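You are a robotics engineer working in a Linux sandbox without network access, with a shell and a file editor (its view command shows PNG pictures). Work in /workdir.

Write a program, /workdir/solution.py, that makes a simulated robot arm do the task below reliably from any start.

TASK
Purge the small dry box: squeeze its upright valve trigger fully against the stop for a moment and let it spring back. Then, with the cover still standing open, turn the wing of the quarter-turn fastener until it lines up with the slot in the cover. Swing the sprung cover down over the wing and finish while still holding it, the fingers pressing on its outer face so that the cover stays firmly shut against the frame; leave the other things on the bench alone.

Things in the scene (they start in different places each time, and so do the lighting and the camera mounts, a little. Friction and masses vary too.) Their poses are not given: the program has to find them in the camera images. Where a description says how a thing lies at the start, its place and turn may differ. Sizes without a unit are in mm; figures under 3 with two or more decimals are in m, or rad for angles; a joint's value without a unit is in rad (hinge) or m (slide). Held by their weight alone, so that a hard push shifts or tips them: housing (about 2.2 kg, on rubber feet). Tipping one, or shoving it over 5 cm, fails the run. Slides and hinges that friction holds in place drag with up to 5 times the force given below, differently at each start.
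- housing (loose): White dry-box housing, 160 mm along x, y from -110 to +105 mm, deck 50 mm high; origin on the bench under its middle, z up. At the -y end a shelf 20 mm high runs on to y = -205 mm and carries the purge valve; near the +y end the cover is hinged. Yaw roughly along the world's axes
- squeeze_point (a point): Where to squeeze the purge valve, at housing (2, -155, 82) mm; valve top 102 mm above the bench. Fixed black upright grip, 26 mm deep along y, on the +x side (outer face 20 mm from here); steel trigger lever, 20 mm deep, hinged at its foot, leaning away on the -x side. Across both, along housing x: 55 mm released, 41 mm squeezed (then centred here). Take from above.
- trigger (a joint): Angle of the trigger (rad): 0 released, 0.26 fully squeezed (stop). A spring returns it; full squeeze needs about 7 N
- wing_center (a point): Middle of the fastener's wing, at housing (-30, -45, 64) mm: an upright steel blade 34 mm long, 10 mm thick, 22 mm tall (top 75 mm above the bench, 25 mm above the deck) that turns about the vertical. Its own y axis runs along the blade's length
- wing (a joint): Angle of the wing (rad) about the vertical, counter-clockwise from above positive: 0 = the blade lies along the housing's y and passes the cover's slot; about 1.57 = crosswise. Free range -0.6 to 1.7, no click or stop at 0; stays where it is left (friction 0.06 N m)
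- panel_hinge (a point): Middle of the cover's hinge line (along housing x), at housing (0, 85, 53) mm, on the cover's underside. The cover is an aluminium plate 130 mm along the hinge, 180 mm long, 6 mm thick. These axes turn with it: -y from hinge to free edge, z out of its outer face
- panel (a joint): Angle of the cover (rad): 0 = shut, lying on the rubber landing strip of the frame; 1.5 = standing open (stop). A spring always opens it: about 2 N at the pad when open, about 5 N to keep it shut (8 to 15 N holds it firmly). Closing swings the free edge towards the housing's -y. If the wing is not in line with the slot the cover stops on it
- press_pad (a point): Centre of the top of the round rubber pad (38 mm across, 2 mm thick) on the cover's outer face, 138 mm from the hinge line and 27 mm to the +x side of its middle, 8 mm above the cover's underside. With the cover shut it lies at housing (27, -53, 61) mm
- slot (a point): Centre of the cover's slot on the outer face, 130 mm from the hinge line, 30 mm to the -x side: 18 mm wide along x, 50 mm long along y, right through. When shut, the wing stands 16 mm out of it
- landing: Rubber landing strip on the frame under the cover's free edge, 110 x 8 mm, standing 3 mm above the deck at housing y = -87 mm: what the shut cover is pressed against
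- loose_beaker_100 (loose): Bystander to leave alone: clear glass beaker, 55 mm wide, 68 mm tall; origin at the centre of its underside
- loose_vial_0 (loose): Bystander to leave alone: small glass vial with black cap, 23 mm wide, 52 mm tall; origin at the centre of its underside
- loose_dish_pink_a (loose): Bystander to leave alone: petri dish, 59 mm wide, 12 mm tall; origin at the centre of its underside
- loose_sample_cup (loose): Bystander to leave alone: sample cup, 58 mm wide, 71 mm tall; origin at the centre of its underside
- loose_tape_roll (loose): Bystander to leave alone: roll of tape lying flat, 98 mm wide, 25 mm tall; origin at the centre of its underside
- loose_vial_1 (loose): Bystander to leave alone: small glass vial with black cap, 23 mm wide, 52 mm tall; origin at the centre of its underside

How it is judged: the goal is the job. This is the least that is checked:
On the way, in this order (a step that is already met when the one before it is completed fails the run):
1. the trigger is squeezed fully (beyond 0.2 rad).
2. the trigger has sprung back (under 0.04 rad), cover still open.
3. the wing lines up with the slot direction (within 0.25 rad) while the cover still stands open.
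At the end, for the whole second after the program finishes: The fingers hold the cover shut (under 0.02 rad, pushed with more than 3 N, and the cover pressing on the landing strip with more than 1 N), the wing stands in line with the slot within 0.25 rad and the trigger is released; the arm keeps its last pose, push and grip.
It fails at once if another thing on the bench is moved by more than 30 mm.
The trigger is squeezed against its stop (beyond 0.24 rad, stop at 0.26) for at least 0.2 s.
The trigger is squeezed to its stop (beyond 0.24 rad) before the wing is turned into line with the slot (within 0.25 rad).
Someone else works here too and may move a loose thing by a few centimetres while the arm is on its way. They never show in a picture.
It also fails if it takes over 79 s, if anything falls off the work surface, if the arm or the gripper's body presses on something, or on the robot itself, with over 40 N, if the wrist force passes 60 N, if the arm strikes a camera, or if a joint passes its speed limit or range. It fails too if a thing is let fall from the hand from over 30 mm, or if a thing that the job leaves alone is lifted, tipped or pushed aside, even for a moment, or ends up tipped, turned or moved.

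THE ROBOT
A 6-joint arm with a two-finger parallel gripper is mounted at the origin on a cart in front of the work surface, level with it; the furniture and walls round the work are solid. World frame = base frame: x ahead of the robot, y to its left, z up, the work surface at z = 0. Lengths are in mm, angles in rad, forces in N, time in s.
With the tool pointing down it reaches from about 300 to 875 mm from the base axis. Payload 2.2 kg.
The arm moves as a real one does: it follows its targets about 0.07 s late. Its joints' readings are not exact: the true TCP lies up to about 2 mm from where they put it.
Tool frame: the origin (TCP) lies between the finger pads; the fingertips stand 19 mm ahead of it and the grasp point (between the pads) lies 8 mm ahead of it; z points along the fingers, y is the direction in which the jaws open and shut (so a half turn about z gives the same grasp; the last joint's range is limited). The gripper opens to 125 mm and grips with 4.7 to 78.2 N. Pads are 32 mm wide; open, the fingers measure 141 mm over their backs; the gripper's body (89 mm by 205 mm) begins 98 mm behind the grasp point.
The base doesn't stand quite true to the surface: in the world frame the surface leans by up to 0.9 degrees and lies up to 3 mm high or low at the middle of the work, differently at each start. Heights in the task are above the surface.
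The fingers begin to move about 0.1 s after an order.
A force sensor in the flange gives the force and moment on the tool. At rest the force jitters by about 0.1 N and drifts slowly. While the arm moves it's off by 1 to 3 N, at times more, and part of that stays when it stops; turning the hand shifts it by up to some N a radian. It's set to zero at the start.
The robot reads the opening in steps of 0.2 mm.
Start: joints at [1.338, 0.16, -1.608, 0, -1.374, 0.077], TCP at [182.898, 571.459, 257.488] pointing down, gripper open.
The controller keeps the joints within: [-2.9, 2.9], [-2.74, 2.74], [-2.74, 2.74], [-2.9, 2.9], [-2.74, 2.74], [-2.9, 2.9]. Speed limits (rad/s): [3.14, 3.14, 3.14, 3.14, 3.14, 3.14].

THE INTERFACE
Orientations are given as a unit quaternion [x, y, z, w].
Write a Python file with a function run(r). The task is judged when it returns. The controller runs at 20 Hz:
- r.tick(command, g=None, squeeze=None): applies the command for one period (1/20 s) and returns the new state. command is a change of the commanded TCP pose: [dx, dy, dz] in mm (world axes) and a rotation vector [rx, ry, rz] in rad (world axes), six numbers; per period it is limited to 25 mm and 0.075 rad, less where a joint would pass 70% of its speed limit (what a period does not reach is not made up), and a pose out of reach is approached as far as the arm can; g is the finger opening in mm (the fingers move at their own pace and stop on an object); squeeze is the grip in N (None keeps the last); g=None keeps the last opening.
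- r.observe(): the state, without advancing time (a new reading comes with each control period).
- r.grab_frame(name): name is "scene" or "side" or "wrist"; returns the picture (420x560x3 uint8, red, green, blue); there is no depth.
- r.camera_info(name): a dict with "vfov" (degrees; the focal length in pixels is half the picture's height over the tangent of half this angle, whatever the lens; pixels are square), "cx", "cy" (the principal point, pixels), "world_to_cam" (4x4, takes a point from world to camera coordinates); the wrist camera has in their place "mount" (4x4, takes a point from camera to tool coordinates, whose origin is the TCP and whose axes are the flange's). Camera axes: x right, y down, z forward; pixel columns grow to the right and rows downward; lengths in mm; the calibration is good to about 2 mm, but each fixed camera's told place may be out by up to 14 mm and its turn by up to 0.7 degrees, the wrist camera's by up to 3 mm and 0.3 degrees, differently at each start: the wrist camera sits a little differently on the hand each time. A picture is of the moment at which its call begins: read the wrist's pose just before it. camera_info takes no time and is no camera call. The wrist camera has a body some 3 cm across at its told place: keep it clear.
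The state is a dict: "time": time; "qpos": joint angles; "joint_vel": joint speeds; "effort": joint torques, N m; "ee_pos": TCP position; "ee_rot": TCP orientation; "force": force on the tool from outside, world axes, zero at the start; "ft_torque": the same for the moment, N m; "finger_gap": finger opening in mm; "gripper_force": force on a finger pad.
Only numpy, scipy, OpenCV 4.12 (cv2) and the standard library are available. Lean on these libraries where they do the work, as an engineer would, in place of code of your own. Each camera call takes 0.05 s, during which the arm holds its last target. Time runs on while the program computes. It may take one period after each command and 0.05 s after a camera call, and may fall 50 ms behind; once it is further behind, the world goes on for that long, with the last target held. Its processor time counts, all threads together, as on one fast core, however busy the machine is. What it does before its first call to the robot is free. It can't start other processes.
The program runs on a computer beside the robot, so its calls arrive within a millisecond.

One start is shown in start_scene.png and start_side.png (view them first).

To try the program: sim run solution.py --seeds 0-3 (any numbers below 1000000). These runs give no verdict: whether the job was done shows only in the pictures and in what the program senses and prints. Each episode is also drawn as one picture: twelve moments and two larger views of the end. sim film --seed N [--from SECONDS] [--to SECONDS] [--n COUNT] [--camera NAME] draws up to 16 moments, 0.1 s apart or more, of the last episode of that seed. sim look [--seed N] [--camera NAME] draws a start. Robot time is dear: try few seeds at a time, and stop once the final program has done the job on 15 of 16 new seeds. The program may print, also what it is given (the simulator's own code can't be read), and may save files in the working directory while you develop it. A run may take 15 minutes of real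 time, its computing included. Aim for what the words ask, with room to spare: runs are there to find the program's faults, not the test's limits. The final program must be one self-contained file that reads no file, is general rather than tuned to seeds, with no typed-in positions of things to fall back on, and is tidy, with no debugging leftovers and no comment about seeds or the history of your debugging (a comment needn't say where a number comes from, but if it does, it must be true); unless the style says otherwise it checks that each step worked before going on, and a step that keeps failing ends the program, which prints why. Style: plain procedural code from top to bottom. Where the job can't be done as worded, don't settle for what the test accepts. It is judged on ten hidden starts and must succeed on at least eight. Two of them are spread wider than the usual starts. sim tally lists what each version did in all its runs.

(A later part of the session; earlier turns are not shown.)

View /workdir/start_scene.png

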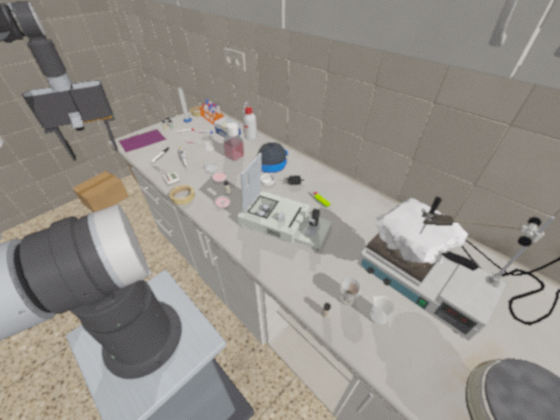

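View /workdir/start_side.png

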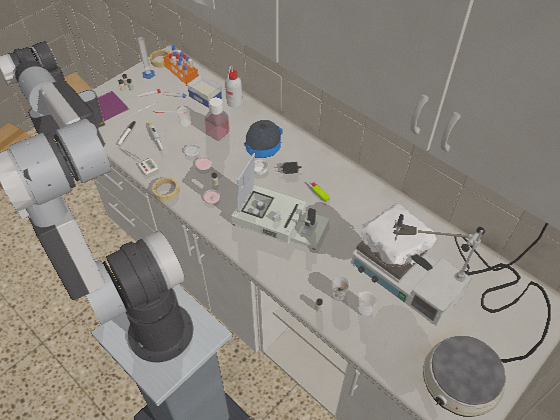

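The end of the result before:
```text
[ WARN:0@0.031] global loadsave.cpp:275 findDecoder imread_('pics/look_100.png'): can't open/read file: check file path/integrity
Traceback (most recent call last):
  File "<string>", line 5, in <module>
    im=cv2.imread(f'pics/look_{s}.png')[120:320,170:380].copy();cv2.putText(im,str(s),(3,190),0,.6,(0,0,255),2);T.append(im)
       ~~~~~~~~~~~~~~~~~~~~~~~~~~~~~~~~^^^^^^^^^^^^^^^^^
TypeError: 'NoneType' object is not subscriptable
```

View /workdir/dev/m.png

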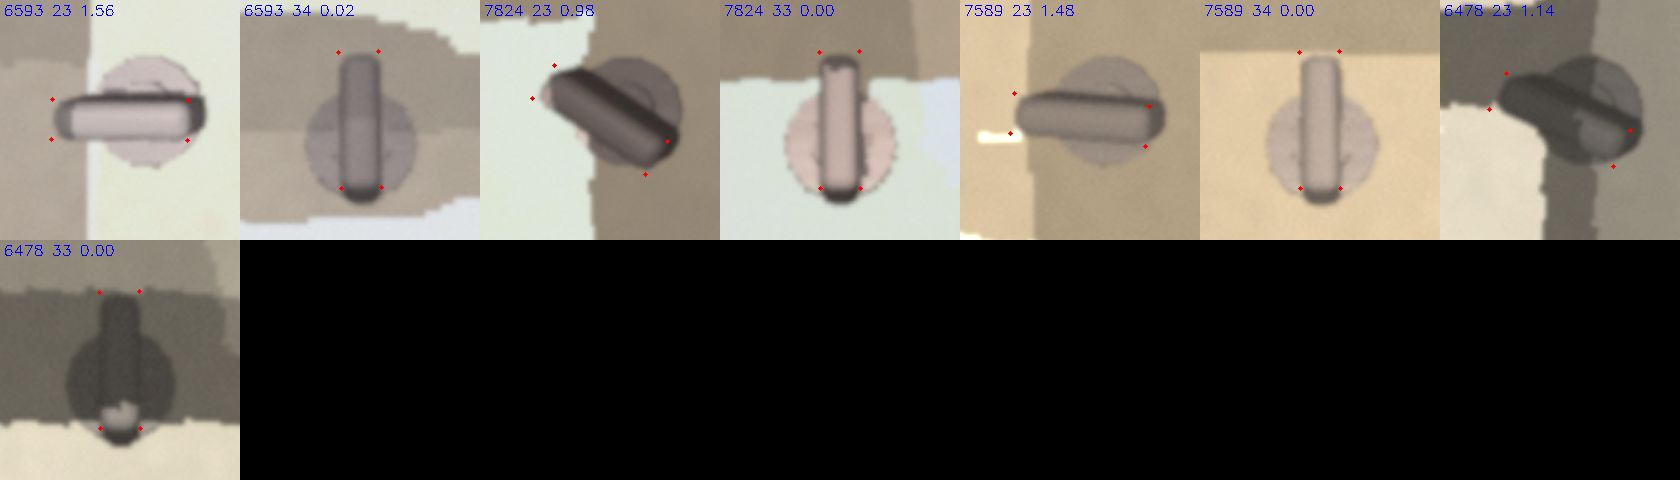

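```bash
cd /workdir; python3 -c "
import cv2,numpy as np,glob,os
fs=sorted(glob.glob('pics/look_*.png'),key=os.path.getmtime);print(len(fs),fs[-48],fs[-1])
T=[]
for s,f in zip(range(100,148),fs[-48:]):
  im=cv2.imread(f)[120:320,170:380].copy();cv2.putText(im,str(s),(3,190),0,.6,(0,0,255),2);T.append(im)
cv2.imwrite('dev/m.png',np.vstack([np.hstack(T[i:i+8]) for i in range(0,48,8)]))"
```

View /workdir/dev/m.png

```text
54 pics/look_7.png pics/look_54.png
```

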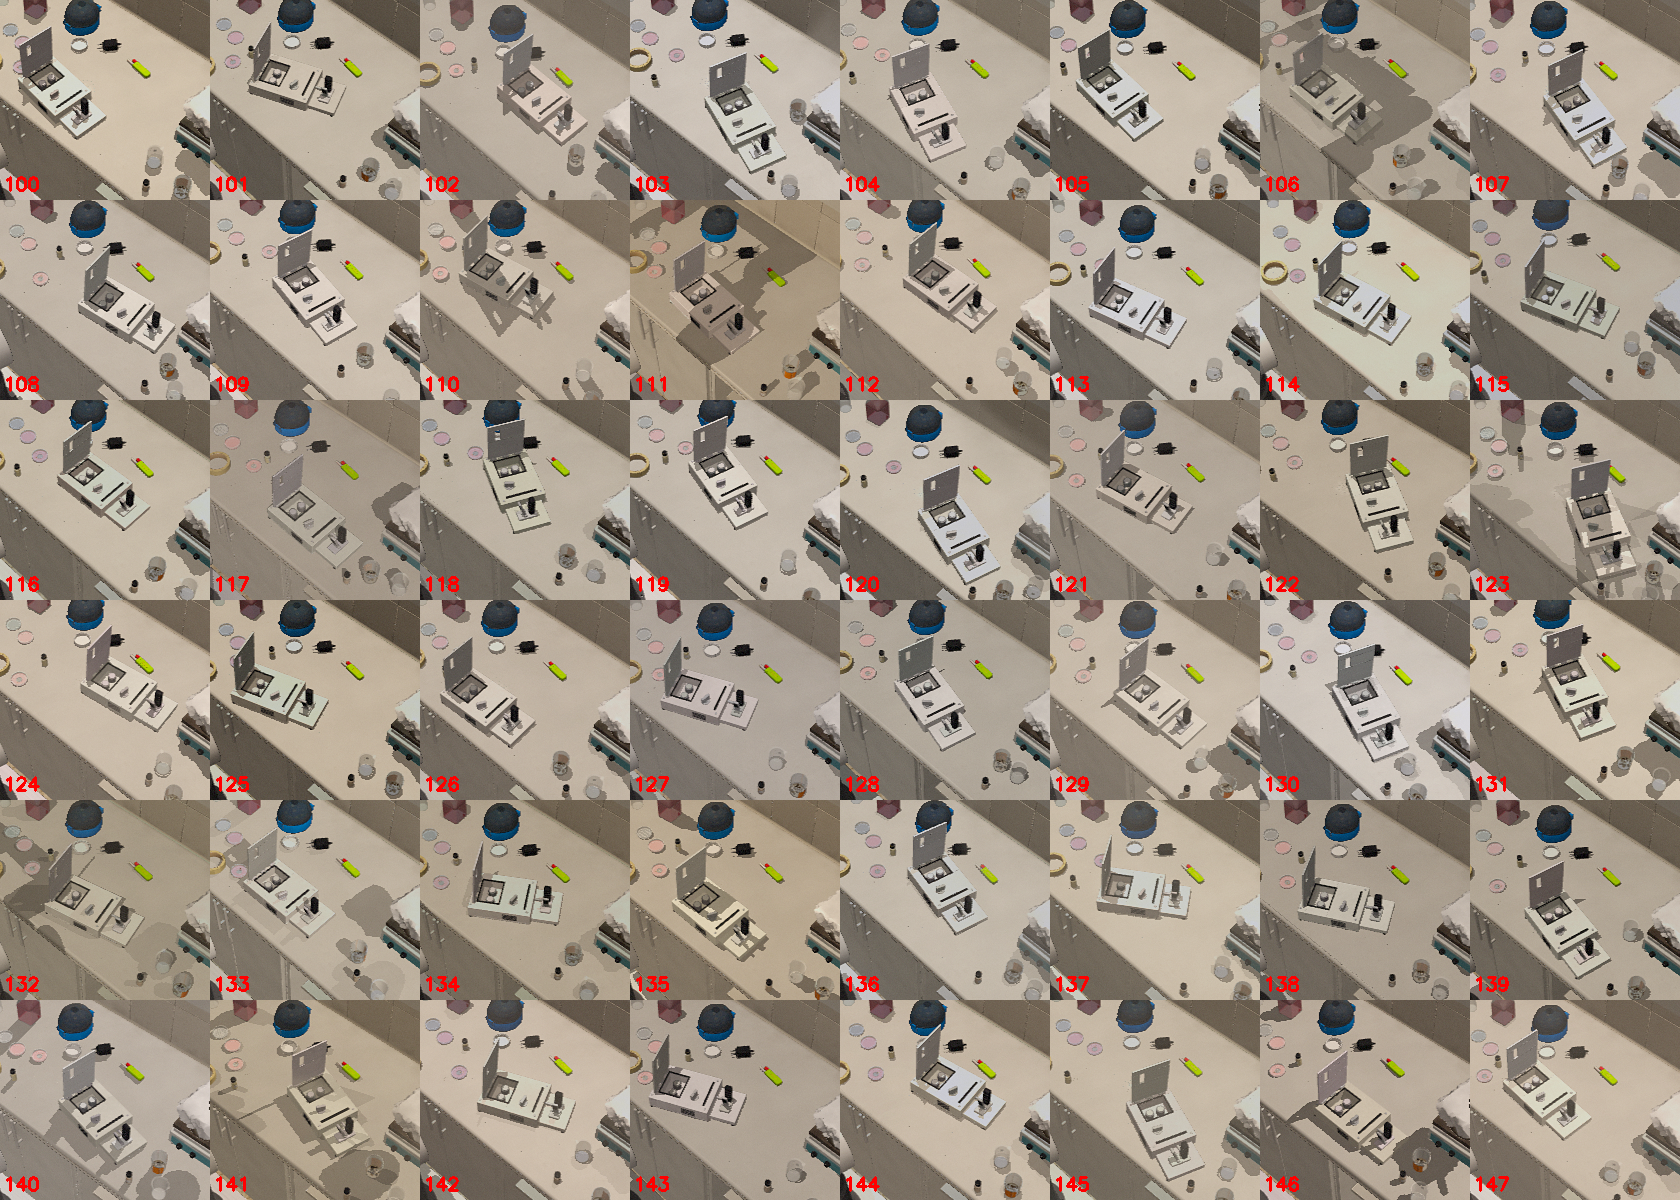

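```bash
cd /workdir; cat > dev/ends.py <<'E'
import sys,glob,os,cv2,numpy as np
T=[]
for s in sys.argv[1:]:
    f=max(glob.glob(f'pics/film_*_{s}.png'),key=os.path.getmtime);im=cv2.resize(cv2.imread(f)[675:],None,fx=.75,fy=.75,interpolation=cv2.INTER_AREA)
    cv2.putText(im,s,(5,40),0,.9,(0,0,255),2);T.append(im)
cv2.imwrite('dev/m.png',np.vstack([np.hstack(T[i:i+2]) for i in range(0,len(T),2)]))
E
sim run solution.py --seeds 118,137,111,123 | grep -v -e drawn -e printed; python3 dev/ends.py 118 137 111 123
```

View /workdir/dev/m.png

```text
seed 118: ran (49.9 s, 0.3 s of it while the program computed)
  peaks (forces smoothed over 0.04 s; joint_speed as a share of its limit): {'wrist_N': 12.25, 'joint_speed': 0.3}; upsets: ['housing was moved 15 mm at 7.9 s']
    the dry box lies 17 mm from where it was seen; following it
    holding the cover shut with 11.3 N
seed 137: ran (49.62 s, 0.42 s of it while the program computed)
  peaks (forces smoothed over 0.04 s; joint_speed as a share of its limit): {'wrist_N': 12.38, 'joint_speed': 0.34}; upsets: ['housing was moved 26 mm at 6.2 s']
    the dry box lies 25 mm from where it was seen; following it
    holding the cover shut with 11.2 N
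seed 111: ran (49.26 s, 0.41 s of it while the program computed)
  peaks (forces smoothed over 0.04 s; joint_speed as a share of its limit): {'wrist_N': 11.89, 'joint_speed': 0.31}
    holding the cover shut with 11.4 N
seed 123: ran (50.02 s, 0.47 s of it while the program computed)
  peaks (forces smoothed over 0.04 s; joint_speed as a share of its limit): {'wrist_N': 12.57, 'joint_speed': 0.31}; upsets: ['housing was moved 18 mm at 6.0 s']
    the dry box lies 17 mm from where it was seen; following it
    holding the cover shut with 11.3 N
4 run
```

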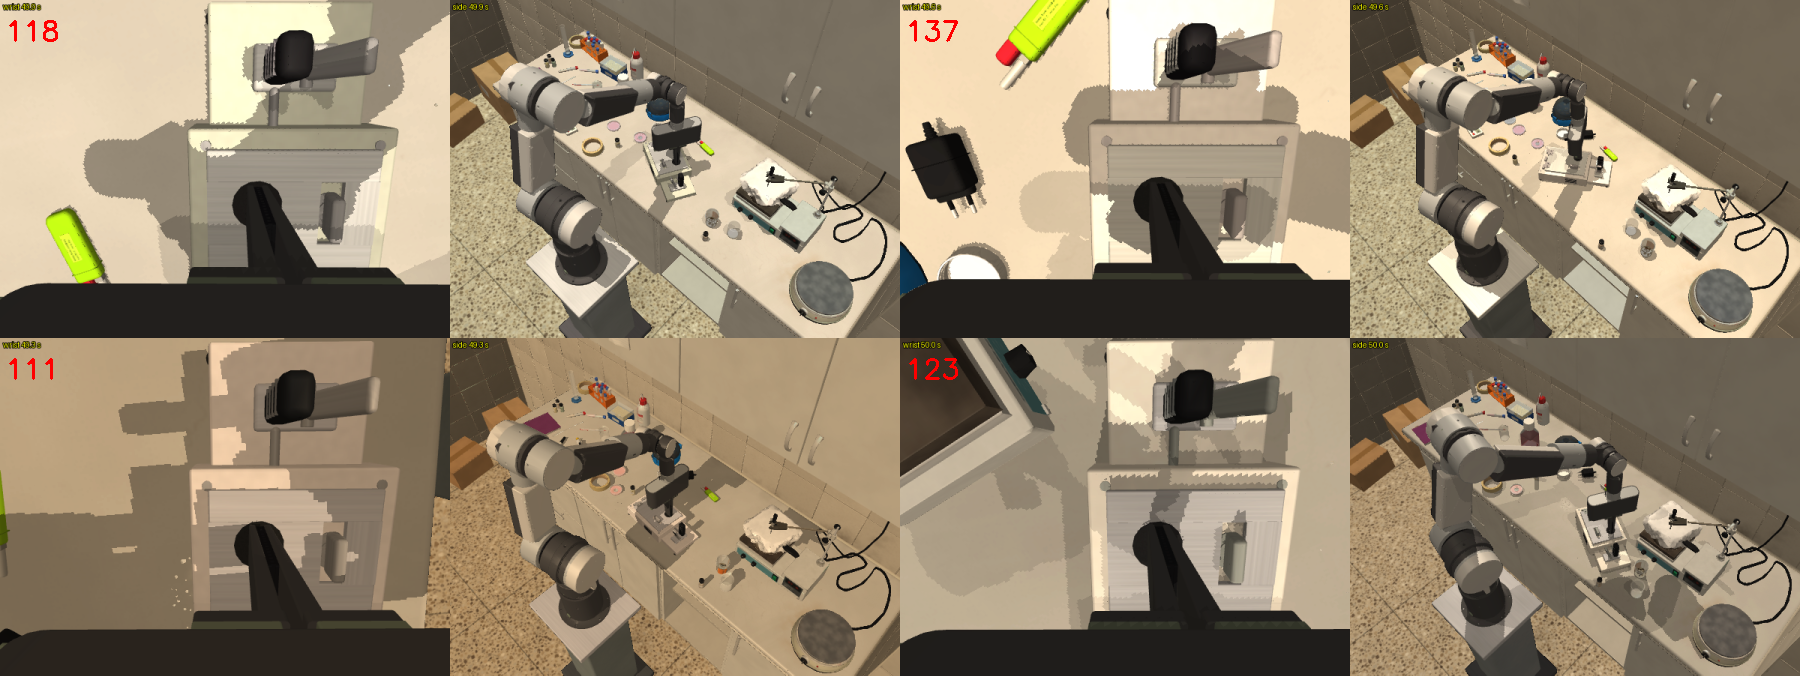

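```bash
cd /workdir; sim run solution.py --seeds 101,142,106,120,124,144 | grep -v -e drawn -e printed; python3 dev/ends.py 101 142 106 120 124 144
```

View /workdir/dev/m.png

```text
seed 101: ran (49.77 s, 0.47 s of it while the program computed)
  peaks (forces smoothed over 0.04 s; joint_speed as a share of its limit): {'wrist_N': 11.04, 'joint_speed': 0.33}
    holding the cover shut with 11.5 N
seed 142: ran (49.7 s, 0.45 s of it while the program computed)
  peaks (forces smoothed over 0.04 s; joint_speed as a share of its limit): {'wrist_N': 11.73, 'joint_speed': 0.33}
    holding the cover shut with 11.4 N
seed 106: ran (49.55 s, 0.35 s of it while the program computed)
  peaks (forces smoothed over 0.04 s; joint_speed as a share of its limit): {'wrist_N': 11.53, 'joint_speed': 0.31}
    holding the cover shut with 11.5 N
seed 120: ran (49.77 s, 0.42 s of it while the program computed)
  peaks (forces smoothed over 0.04 s; joint_speed as a share of its limit): {'wrist_N': 12.0, 'joint_speed': 0.31}
    holding the cover shut with 11.4 N
seed 124: ran (50.26 s, 0.51 s of it while the program computed)
  peaks (forces smoothed over 0.04 s; joint_speed as a share of its limit): {'wrist_N': 12.31, 'joint_speed': 0.32}
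    holding the cover shut with 11.5 N
seed 144: ran (49.78 s, 0.33 s of it while the program computed)
  peaks (forces smoothed over 0.04 s; joint_speed as a share of its limit): {'wrist_N': 12.4, 'joint_speed': 0.32}; upsets: ['housing was moved 30 mm at 6.0 s']
    the dry box lies 29 mm from where it was seen; following it
    holding the cover shut with 11.4 N
6 run
```

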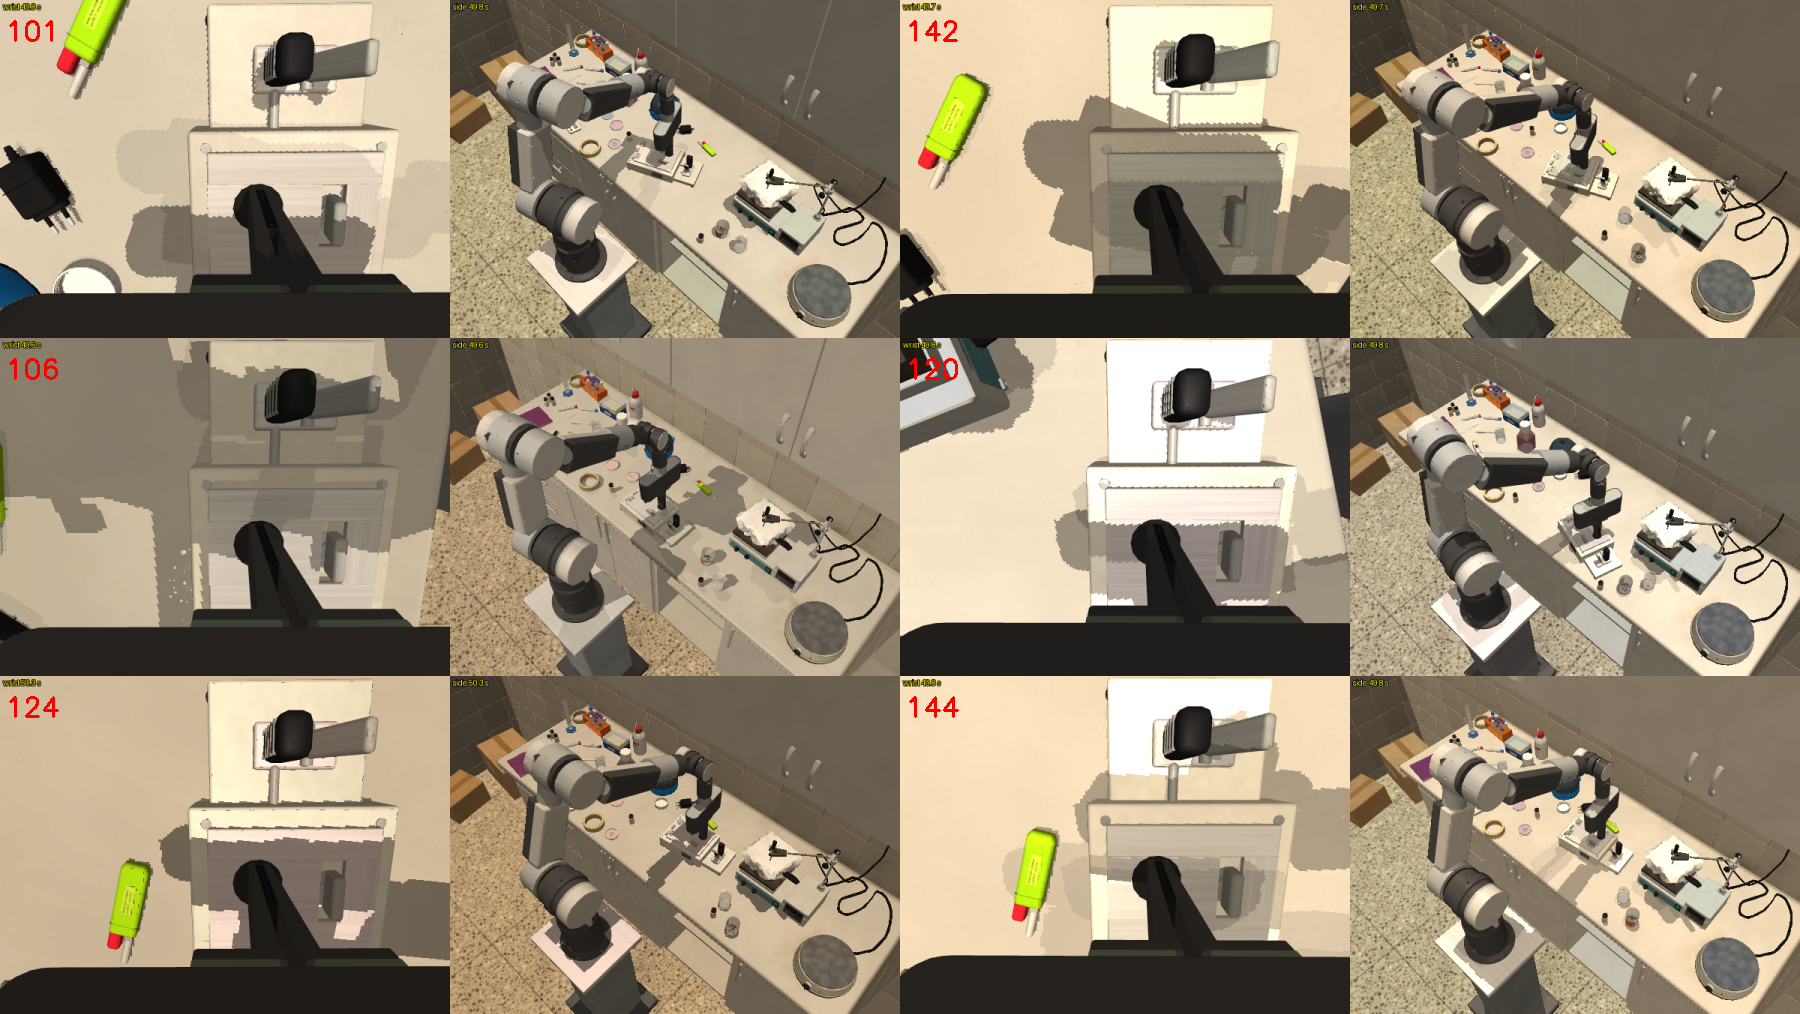

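```bash
cd /workdir; sim run solution.py --seeds 100,145,132,122,117,134 | grep -v -e drawn -e printed; python3 dev/ends.py 100 145 132 122 117 134; sim tally
```

View /workdir/dev/m.png

```text
seed 100: ran (49.99 s, 0.44 s of it while the program computed)
  peaks (forces smoothed over 0.04 s; joint_speed as a share of its limit): {'wrist_N': 11.37, 'joint_speed': 0.3}
    holding the cover shut with 11.5 N
seed 145: ran (50.0 s, 0.4 s of it while the program computed)
  peaks (forces smoothed over 0.04 s; joint_speed as a share of its limit): {'wrist_N': 12.17, 'joint_speed': 0.31}
    holding the cover shut with 11.4 N
seed 132: ran (49.37 s, 0.42 s of it while the program computed)
  peaks (forces smoothed over 0.04 s; joint_speed as a share of its limit): {'wrist_N': 12.6, 'joint_speed': 0.32}
    holding the cover shut with 11.3 N
seed 122: ran (50.15 s, 0.35 s of it while the program computed)
  peaks (forces smoothed over 0.04 s; joint_speed as a share of its limit): {'wrist_N': 11.97, 'joint_speed': 0.3}; upsets: ['housing was moved 25 mm at 8.4 s']
    the dry box lies 25 mm from where it was seen; following it
    holding the cover shut with 11.5 N
seed 117: ran (49.74 s, 0.49 s of it while the program computed)
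  peaks (forces smoothed over 0.04 s; joint_speed as a share of its limit): {'wrist_N': 11.82, 'joint_speed': 0.32}; upsets: ['housing was moved 29 mm at 6.4 s']
    the dry box lies 29 mm from where it was seen; following it
    holding the cover shut with 11.1 N
seed 134: ran (49.81 s, 0.31 s of it while the program computed)
  peaks (forces smoothed over 0.04 s; joint_speed as a share of its limit): {'wrist_N': 11.95, 'joint_speed': 0.33}; upsets: ['housing was moved 31 mm at 8.3 s']
    the dry box lies 31 mm from where it was seen; following it
    holding the cover shut with 11.3 N
6 run
version 1, dev/e0.py: 1 runs, on seeds 0; peak wrist force 0 N, highest fall 0 mm, largest shift of a thing to be left alone 0 mm
version 2, dev/e1.py: 1 runs, on seeds 0; peak wrist force 6 N, highest fall 0 mm, largest shift of a thing to be left alone 0 mm
version 3, dev/e1.py: 1 runs, on seeds 0; peak wrist force 3 N, highest fall 0 mm, largest shift of a thing to be left alone 0 mm
version 4, dev/logged.py: 1 runs, on seeds 0; peak wrist force 12 N, highest fall 0 mm, largest shift of a thing to be left alone 0 mm
version 5, dev/logged.py: 4 runs, on seeds 1-4; peak wrist force 12 N, highest fall 0 mm, largest shift of a thing to be left alone 0 mm
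version 6, dev/sv.py: 1 runs, on seeds 1; peak wrist force 1 N, highest fall 0 mm, largest shift of a thing to be left alone 0 mm
version 7, dev/logged.py: 4 runs, on seeds 5-8; peak wrist force 12 N, highest fall 0 mm, largest shift of a thing to be left alone 0 mm
version 8, solution.py as it stands: 16 runs, on seeds 100-101,106,111,117-118,120,122-124,132,134,137,142,144-145; peak wrist force 13 N, highest fall 0 mm, largest shift of a thing to be left alone 0 mm
```

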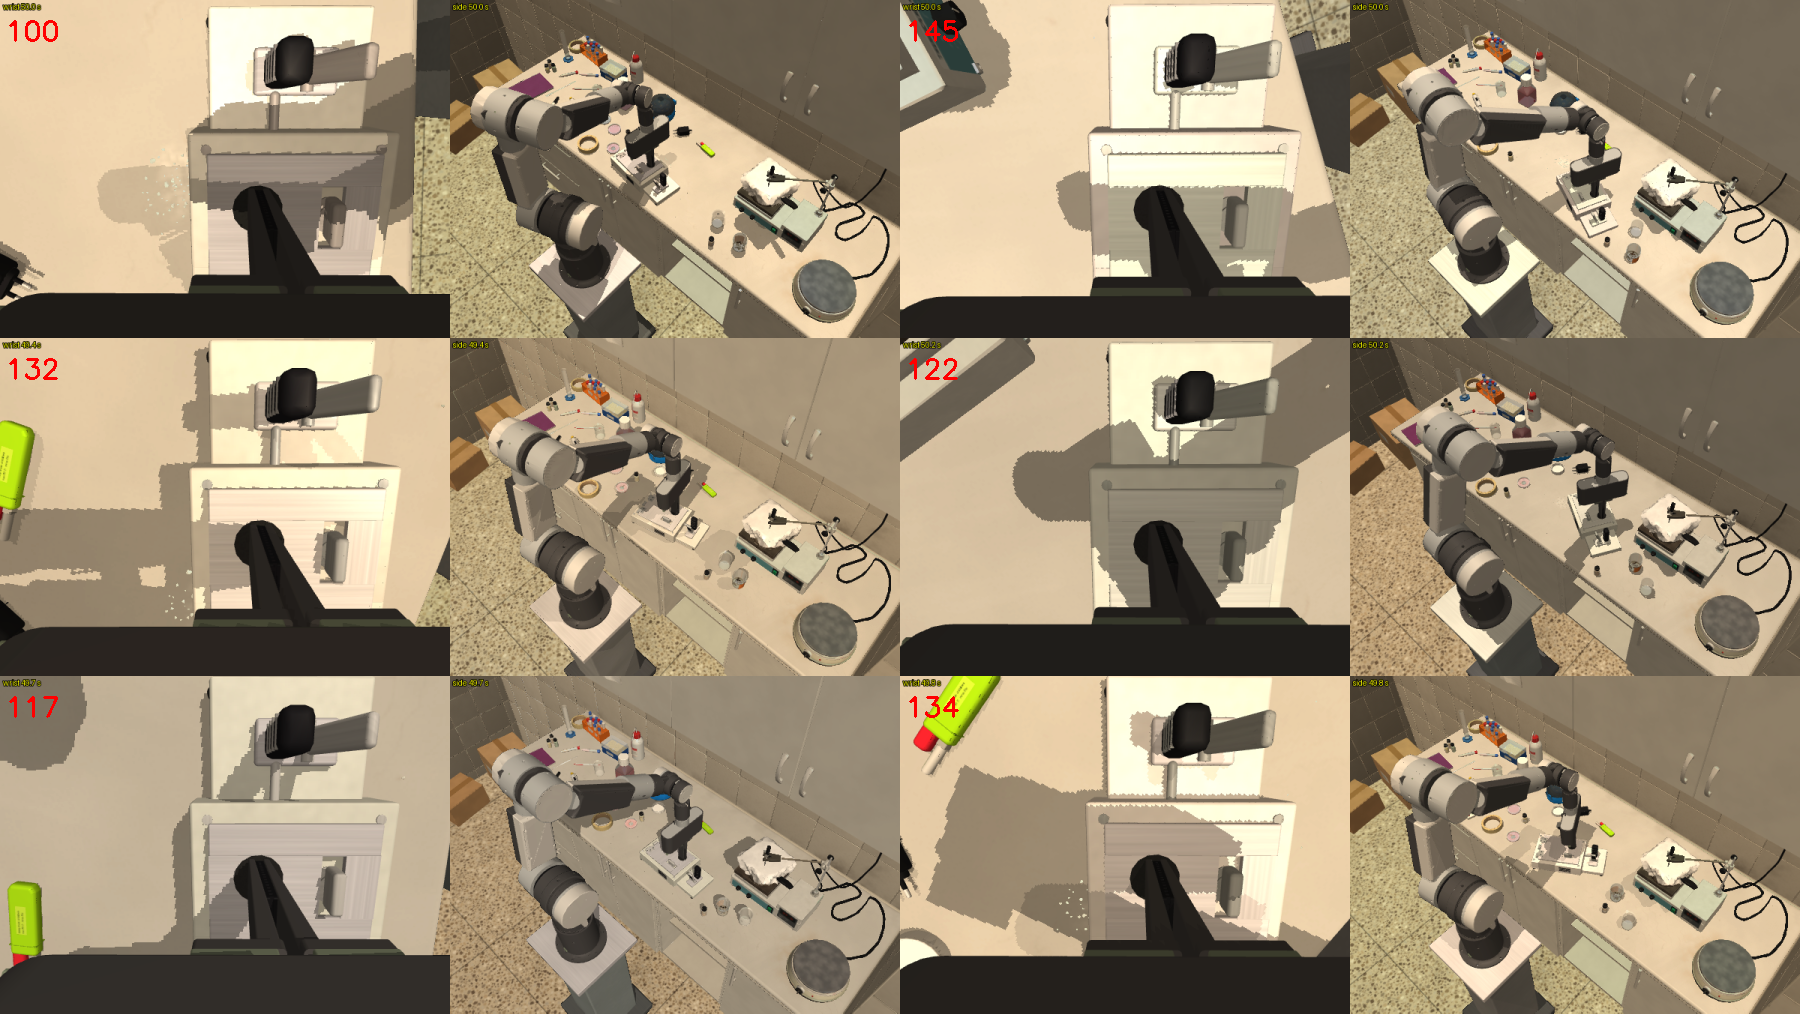

